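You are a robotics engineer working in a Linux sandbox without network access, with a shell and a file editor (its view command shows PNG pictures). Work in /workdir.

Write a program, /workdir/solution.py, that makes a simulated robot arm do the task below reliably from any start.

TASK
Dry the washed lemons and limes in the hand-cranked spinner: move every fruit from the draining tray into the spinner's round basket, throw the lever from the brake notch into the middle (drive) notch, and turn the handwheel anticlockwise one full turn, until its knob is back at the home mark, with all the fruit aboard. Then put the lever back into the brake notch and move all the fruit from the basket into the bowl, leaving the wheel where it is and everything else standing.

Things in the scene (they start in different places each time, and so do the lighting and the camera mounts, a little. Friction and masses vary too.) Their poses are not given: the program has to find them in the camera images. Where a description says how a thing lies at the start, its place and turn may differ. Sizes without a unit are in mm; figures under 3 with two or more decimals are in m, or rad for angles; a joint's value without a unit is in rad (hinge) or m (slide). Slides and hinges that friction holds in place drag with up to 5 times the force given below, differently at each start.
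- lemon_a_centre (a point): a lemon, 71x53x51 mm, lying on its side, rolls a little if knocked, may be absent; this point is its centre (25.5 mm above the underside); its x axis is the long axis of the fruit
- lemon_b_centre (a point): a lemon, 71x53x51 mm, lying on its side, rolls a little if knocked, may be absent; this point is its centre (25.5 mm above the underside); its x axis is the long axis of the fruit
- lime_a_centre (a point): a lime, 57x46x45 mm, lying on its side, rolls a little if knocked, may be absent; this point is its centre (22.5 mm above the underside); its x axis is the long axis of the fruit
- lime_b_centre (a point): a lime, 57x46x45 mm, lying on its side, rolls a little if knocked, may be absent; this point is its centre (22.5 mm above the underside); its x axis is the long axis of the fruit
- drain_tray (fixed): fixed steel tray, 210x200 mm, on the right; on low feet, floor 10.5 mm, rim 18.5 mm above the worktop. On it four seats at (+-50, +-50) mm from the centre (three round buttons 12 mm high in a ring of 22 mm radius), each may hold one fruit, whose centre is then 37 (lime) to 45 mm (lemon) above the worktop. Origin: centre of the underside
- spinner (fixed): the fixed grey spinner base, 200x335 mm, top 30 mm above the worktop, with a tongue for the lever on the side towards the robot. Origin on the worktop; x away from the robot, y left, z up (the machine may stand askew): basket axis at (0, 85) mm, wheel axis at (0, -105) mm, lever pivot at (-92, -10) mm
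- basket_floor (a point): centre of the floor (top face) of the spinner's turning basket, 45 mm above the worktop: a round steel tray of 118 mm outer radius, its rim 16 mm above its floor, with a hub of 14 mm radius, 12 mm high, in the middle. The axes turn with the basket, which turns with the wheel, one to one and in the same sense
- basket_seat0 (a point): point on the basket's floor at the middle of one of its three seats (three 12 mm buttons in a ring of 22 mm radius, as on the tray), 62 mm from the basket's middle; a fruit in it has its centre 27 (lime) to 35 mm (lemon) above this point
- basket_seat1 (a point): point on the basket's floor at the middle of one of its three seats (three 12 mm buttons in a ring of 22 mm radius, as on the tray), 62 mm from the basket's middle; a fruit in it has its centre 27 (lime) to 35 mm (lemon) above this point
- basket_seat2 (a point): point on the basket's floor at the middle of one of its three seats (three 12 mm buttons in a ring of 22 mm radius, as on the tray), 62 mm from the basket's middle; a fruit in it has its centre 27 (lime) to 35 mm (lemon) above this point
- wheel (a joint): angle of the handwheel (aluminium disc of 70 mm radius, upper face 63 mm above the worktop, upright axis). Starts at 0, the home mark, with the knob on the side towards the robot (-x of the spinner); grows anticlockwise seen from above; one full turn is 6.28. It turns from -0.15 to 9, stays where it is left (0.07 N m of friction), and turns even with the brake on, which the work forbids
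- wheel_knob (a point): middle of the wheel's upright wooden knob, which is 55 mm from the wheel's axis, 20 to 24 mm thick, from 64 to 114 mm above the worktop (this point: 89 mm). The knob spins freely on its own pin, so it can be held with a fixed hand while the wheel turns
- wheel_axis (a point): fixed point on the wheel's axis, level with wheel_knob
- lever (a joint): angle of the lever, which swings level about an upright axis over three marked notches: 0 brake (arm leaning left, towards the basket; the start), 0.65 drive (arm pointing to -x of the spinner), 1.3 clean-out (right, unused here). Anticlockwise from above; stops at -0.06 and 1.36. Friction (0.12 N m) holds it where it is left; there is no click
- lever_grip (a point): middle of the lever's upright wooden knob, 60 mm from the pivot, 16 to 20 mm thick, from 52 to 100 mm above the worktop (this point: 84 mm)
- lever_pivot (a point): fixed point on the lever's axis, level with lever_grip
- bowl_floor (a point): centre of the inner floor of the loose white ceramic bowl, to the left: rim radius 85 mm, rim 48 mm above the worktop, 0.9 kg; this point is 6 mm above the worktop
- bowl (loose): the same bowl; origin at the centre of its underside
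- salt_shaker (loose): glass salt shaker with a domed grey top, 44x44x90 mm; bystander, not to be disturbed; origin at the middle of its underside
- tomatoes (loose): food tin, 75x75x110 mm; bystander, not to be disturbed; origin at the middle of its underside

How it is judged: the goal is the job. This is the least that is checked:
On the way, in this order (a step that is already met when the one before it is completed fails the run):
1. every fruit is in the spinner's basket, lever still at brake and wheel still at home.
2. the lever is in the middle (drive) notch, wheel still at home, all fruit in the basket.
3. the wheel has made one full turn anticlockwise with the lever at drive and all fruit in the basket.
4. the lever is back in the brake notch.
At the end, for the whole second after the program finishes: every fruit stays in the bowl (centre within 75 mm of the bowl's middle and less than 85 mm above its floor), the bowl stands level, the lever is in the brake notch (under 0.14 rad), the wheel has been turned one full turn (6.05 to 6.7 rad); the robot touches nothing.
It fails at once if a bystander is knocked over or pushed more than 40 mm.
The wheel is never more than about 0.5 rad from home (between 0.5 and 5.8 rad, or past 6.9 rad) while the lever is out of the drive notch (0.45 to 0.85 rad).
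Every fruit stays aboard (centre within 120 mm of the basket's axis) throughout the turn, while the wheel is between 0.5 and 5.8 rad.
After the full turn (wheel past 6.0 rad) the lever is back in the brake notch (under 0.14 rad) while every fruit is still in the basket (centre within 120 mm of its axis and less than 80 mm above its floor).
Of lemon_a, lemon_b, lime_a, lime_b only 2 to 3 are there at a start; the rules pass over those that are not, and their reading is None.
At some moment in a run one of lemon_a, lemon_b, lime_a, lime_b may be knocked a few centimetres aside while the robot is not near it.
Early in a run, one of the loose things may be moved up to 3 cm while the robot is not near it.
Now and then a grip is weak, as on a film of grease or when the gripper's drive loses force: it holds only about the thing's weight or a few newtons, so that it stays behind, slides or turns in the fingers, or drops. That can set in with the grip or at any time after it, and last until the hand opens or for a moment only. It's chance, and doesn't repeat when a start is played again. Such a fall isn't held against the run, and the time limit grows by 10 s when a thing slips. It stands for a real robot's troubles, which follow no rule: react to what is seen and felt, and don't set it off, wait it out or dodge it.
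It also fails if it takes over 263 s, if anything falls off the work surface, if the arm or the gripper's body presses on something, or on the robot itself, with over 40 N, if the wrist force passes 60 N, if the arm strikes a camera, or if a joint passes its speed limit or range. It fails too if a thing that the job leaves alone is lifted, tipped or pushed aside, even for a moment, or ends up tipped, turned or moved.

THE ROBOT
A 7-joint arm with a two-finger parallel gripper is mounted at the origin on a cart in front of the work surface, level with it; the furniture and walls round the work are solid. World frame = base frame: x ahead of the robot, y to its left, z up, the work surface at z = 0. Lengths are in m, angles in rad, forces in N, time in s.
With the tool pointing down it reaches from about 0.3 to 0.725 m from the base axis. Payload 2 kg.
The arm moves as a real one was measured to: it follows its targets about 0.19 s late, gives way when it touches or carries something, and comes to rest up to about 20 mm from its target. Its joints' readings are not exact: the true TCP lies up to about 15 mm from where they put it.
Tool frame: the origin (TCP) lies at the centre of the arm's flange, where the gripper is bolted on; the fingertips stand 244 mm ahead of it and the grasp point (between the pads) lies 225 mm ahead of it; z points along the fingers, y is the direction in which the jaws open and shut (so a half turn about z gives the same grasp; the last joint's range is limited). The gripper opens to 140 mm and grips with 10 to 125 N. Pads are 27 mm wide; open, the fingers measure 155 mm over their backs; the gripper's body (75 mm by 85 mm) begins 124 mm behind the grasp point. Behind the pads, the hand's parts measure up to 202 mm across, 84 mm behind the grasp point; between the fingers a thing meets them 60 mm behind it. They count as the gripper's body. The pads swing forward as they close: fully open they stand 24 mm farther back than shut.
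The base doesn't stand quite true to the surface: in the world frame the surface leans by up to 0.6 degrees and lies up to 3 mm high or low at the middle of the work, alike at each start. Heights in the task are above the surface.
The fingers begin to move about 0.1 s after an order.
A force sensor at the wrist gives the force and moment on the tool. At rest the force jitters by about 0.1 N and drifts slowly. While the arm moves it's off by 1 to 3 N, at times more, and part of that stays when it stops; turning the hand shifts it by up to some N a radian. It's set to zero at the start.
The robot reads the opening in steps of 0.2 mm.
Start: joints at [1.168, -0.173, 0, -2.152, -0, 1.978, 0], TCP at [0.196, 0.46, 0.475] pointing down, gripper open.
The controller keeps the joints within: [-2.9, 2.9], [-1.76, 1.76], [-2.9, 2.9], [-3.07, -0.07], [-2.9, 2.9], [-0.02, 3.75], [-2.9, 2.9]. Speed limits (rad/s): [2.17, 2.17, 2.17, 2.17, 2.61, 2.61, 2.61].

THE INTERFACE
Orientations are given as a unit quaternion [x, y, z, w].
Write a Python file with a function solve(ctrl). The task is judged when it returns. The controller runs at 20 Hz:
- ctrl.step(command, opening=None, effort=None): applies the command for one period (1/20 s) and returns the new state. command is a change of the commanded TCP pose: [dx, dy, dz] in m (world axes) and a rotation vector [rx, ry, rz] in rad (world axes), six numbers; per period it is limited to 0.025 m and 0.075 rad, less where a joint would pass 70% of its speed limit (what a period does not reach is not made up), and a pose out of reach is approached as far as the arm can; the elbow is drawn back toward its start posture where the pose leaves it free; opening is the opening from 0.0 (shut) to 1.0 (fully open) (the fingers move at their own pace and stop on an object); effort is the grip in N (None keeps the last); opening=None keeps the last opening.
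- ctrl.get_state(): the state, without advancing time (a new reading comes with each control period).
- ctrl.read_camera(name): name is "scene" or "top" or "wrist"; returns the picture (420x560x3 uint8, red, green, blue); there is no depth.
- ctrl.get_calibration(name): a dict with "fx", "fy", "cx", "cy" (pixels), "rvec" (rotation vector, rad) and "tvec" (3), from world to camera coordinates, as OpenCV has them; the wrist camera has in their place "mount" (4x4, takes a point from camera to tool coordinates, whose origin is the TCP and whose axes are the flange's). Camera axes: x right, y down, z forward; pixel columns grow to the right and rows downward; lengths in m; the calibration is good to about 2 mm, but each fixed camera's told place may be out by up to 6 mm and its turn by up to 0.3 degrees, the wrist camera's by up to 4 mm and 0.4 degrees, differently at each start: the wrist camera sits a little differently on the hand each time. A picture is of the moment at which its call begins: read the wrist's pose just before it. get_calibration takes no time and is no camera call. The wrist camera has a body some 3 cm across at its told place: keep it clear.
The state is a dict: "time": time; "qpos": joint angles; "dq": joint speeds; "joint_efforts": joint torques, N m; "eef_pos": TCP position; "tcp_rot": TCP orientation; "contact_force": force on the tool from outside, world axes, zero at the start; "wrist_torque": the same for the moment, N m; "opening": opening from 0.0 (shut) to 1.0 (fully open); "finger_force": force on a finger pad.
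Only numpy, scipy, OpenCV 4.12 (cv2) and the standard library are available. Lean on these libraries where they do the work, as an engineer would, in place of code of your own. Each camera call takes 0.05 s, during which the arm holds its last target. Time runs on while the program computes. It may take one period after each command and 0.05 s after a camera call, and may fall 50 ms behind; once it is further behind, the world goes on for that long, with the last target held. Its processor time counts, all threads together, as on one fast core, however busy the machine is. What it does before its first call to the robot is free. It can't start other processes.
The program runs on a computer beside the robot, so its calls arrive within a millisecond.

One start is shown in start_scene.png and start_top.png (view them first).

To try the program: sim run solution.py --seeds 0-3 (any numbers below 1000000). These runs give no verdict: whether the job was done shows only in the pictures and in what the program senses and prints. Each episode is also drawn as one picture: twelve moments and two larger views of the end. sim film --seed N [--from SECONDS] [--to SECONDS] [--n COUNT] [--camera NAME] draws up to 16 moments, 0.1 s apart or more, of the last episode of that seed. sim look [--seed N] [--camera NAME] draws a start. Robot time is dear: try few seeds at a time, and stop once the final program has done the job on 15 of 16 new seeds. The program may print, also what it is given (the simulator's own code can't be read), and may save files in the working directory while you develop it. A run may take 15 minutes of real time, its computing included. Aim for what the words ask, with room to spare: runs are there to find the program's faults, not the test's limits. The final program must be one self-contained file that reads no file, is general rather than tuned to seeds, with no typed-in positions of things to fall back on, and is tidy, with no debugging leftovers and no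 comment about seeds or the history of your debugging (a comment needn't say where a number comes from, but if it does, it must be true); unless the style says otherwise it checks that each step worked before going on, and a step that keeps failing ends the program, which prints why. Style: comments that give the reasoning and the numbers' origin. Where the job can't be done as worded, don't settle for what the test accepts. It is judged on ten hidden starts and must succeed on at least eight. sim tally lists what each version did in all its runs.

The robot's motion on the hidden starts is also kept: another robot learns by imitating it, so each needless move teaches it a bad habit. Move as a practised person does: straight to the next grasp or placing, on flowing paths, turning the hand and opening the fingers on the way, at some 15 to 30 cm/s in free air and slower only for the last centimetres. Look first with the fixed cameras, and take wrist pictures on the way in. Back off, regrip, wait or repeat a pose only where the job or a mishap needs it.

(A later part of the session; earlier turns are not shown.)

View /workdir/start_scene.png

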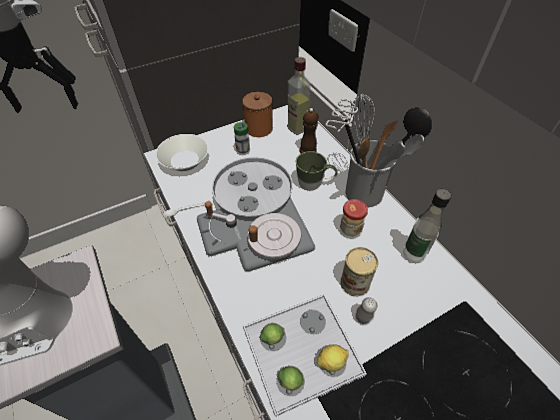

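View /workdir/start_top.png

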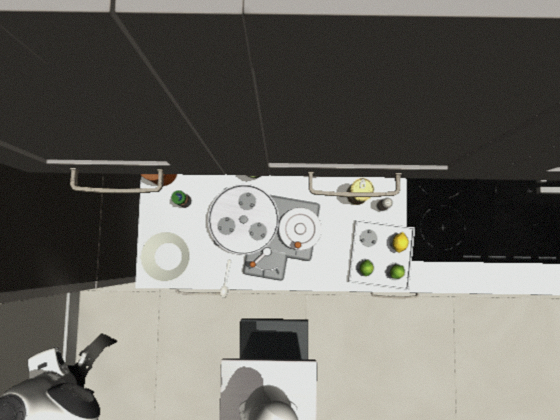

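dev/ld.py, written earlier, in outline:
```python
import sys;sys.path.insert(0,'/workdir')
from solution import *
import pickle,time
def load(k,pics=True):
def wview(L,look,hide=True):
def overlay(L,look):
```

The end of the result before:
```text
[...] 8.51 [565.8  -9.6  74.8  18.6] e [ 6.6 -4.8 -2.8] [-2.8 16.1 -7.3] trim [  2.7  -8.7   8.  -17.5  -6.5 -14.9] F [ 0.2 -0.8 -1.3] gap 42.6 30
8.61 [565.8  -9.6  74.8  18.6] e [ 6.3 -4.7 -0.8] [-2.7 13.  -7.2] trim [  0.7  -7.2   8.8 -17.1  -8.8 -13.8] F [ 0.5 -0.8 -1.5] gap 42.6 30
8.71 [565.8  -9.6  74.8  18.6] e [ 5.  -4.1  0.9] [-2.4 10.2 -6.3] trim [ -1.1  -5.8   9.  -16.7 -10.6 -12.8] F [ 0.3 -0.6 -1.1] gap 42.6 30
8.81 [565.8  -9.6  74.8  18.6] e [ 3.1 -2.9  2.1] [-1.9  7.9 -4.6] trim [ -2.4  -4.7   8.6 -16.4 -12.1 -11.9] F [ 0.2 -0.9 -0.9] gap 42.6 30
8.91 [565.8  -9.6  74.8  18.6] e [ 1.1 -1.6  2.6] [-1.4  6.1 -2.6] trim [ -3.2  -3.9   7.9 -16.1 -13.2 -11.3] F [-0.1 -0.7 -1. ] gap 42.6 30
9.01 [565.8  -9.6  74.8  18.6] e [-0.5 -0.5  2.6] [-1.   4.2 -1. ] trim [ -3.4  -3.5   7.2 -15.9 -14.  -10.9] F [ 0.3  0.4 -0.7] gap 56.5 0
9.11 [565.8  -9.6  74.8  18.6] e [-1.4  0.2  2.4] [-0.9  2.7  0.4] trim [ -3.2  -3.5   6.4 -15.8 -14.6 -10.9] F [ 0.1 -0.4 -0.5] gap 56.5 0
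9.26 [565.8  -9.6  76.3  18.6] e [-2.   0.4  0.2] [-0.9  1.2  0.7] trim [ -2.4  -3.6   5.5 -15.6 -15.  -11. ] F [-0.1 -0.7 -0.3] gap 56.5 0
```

```bash
cd /workdir; cat > dev/idn.py <<'E'
from ld import *
np.set_printoptions(precision=3)
def fk(q):
    T=np.eye(4)
    for a,d,al,th in zip([0,0,0,.0825,-.0825,0,.088],[.333,0,.316,0,.384,0,.107],np.pi/2*np.array([0,-1,1,1,-1,1,1]),q):
        ca,sa,ct,st=np.cos(al),np.sin(al),np.cos(th),np.sin(th)
        T=T@np.array([[ct,-st,0,a],[st*ca,ct*ca,-sa,-d*sa],[st*sa,ct*sa,ca,d*ca],[0,0,0,1]])
    return T
def ik(q,p,R):
    for i in range(3):
        T=fk(q);q=q+np.linalg.pinv(jacobian(q))@np.r_[p-T[:3,3],(R*Rotation.from_matrix(T[:3,:3]).inv()).as_rotvec()]
    return q
def data(k):
    L=load(k,False);s0=pickle.load(open(f'data/pic_{k}_0.pkl','rb'))[0][1];p=s0['eef_pos'].copy();R=Rotation.from_quat(s0['tcp_rot']);D=[]
    for st,tg,tr,o,c in L['steps']:
        p=p+c[:3];R=Rotation.from_rotvec(c[3:])*R
        D.append(np.r_[st['time'],st['qpos'],ik(st['qpos'],p,R),st['dq'],jacobian(st['qpos']).T@np.r_[st['contact_force'],st['wrist_torque']],np.linalg.norm(st['contact_force']),st['joint_efforts']])
    return np.array(D)
if __name__=='__main__':
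  for k in range(3):
    D=data(k);np.save(f'data/id_{k}.npy',D)
    t=D[:,0];q=D[:,1:8];qc=D[:,8:15];dq=D[:,15:22];e=qc-q;ddq=np.gradient(dq,t,axis=0);dqc=np.gradient(qc,t,axis=0)
    for j in range(7):
        m=(D[:,29]<4)&(abs(dq[:,j])>.04)
        A=np.c_[np.sign(dq[:,j]),dq[:,j],ddq[:,j],t*0+1][m];x=np.linalg.lstsq(A,e[m,j],rcond=None)[0]
        A2=np.c_[np.sign(dq)*(abs(dq)>.03),dq,ddq,t*0+1][m];x2=np.linalg.lstsq(A2,e[m,j],rcond=None)[0]
        print(k,j+1,m.sum(),x,'res %.4f'%(A@x-e[m,j]).std(),'| %.4f'%(A2@x2-e[m,j]).std(),x2[:7],x2[7:14].round(2))
  def plot(D,a,b,name):
    m=(D[:,0]>a)&(D[:,0]<b);D=D[m];im=np.full((7*200,1800,3),255,'u1');x=((D[:,0]-a)/(b-a)*1800)
    for j in range(7):
        cv2.line(im,(0,j*200+100),(1800,j*200+100),(200,200,200))
        for y,c in(((D[:,8+j]-D[:,1+j]-.19*D[:,15+j])*3000,(0,0,255)),(D[:,15+j]*150,(255,0,0))):
            cv2.polylines(im,[np.c_[x,j*200+100-y.clip(-99,99)].astype('i4')],False,c,1,cv2.LINE_AA)
    cv2.imwrite(name,im)
  plot(np.load('data/id_0.npy'),0,20,'pics/z.png')
E
python3 dev/idn.py
```

View /workdir/pics/z.png

```text
0 1 322 [-0.003  0.167  0.018  0.003] res 0.0172 | 0.0122 [ 0.002 -0.009  0.012  0.003 -0.009 -0.001  0.004] [ 0.13 -0.02 -0.04  0.04  0.05  0.06 -0.  ]
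0 2 482 [ 0.005  0.265  0.027 -0.004] res 0.0190 | 0.0109 [-0.     0.015  0.002  0.01  -0.003  0.006  0.004] [-0.03  0.2   0.02  0.03  0.07 -0.02 -0.  ]
0 3 344 [-0.014  0.255  0.004 -0.012] res 0.0181 | 0.0125 [ 0.001  0.005 -0.008 -0.005  0.009 -0.004 -0.004] [ 0.05  0.02  0.21 -0.04 -0.06 -0.03  0.  ]
0 4 419 [0.012 0.267 0.021 0.01 ] res 0.0190 | 0.0120 [-0.001  0.009  0.001  0.015  0.003 -0.008  0.002] [-0.03  0.04  0.02  0.21 -0.02  0.    0.  ]
0 5 193 [ 0.015  0.241 -0.003 -0.   ] res 0.0133 | 0.0092 [-0.009 -0.003 -0.    -0.002  0.013 -0.001  0.   ] [-0.    0.03  0.04 -0.02  0.23 -0.03 -0.  ]
0 6 355 [ 0.027  0.155  0.014 -0.013] res 0.0149 | 0.0090 [ 0.002  0.003  0.    -0.006 -0.001  0.027  0.   ] [-0.01  0.05 -0.01 -0.09  0.01  0.08 -0.  ]
0 7 317 [ 0.027  0.191  0.011 -0.001] res 0.0175 | 0.0140 [ 0.003 -0.003  0.005  0.002 -0.003 -0.002  0.026] [-0.03 -0.   -0.03  0.01 -0.03  0.01  0.19]
1 1 469 [-0.001  0.187  0.018  0.004] res 0.0119 | 0.0096 [ 0.001  0.001  0.007 -0.002 -0.004  0.002  0.002] [ 0.16 -0.01 -0.    0.02  0.04  0.    0.  ]
1 2 643 [ 0.011  0.244  0.029 -0.008] res 0.0172 | 0.0090 [ 0.     0.017 -0.001  0.012 -0.004  0.005  0.001] [-0.01  0.17  0.    0.05  0.06  0.    0.  ]
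1 3 436 [-0.006  0.212  0.002 -0.004] res 0.0103 | 0.0077 [ 0.004 -0.002 -0.003  0.003  0.005 -0.001 -0.   ] [ 0.02  0.02  0.17 -0.02 -0.06 -0.   -0.  ]
1 4 576 [0.017 0.259 0.021 0.005] res 0.0185 | 0.0114 [-0.001  0.011 -0.003  0.018 -0.    -0.009  0.003] [-0.    0.03  0.02  0.21 -0.02  0.01 -0.  ]
1 5 271 [ 0.016  0.21   0.002 -0.002] res 0.0090 | 0.0060 [-0.01   0.     0.002  0.     0.014  0.002 -0.004] [ 0.   -0.    0.02  0.    0.21 -0.01  0.  ]
1 6 505 [ 0.03   0.147  0.014 -0.011] res 0.0151 | 0.0090 [-0.     0.006  0.002 -0.008 -0.001  0.028  0.003] [-0.    0.04 -0.01 -0.08  0.02  0.07 -0.01]
1 7 466 [0.027 0.193 0.013 0.001] res 0.0166 | 0.0144 [ 0.004 -0.004  0.002  0.    -0.003 -0.003  0.027] [-0.02  0.01 -0.01 -0.   -0.05  0.01  0.19]
2 1 505 [0.001 0.18  0.018 0.002] res 0.0120 | 0.0089 [ 0.004  0.     0.006 -0.002 -0.008  0.002  0.002] [ 0.14  0.    0.    0.01  0.04 -0.02  0.  ]
2 2 658 [ 0.011  0.246  0.027 -0.009] res 0.0168 | 0.0099 [-0.001  0.016 -0.     0.01  -0.002  0.004  0.   ] [-0.    0.18 -0.    0.05  0.05  0.    0.  ]
2 3 484 [-0.006  0.213  0.002 -0.004] res 0.0111 | 0.0079 [ 0.004  0.002  0.001  0.     0.009 -0.002 -0.   ] [ 0.03 -0.    0.15 -0.   -0.07  0.01 -0.01]
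2 4 565 [0.018 0.26  0.022 0.003] res 0.0182 | 0.0113 [-0.002  0.011 -0.003  0.019  0.002 -0.006  0.001] [-0.    0.02  0.03  0.23 -0.02  0.02  0.  ]
2 5 339 [0.017 0.224 0.001 0.001] res 0.0088 | 0.0058 [-0.008 -0.001  0.002 -0.     0.014  0.001 -0.004] [-0.    0.    0.02  0.01  0.21 -0.    0.  ]
2 6 532 [ 0.027  0.156  0.015 -0.011] res 0.0148 | 0.0086 [ 0.001  0.004  0.001 -0.007 -0.002  0.025  0.   ] [-0.01  0.05  0.01 -0.09  0.01  0.08  0.  ]
2 7 467 [ 0.031  0.18   0.013 -0.001] res 0.0127 | 0.0114 [ 0.009  0.001  0.003 -0.    -0.002 -0.     0.028] [-0.03  0.01 -0.03 -0.01 -0.03 -0.01  0.19]
```

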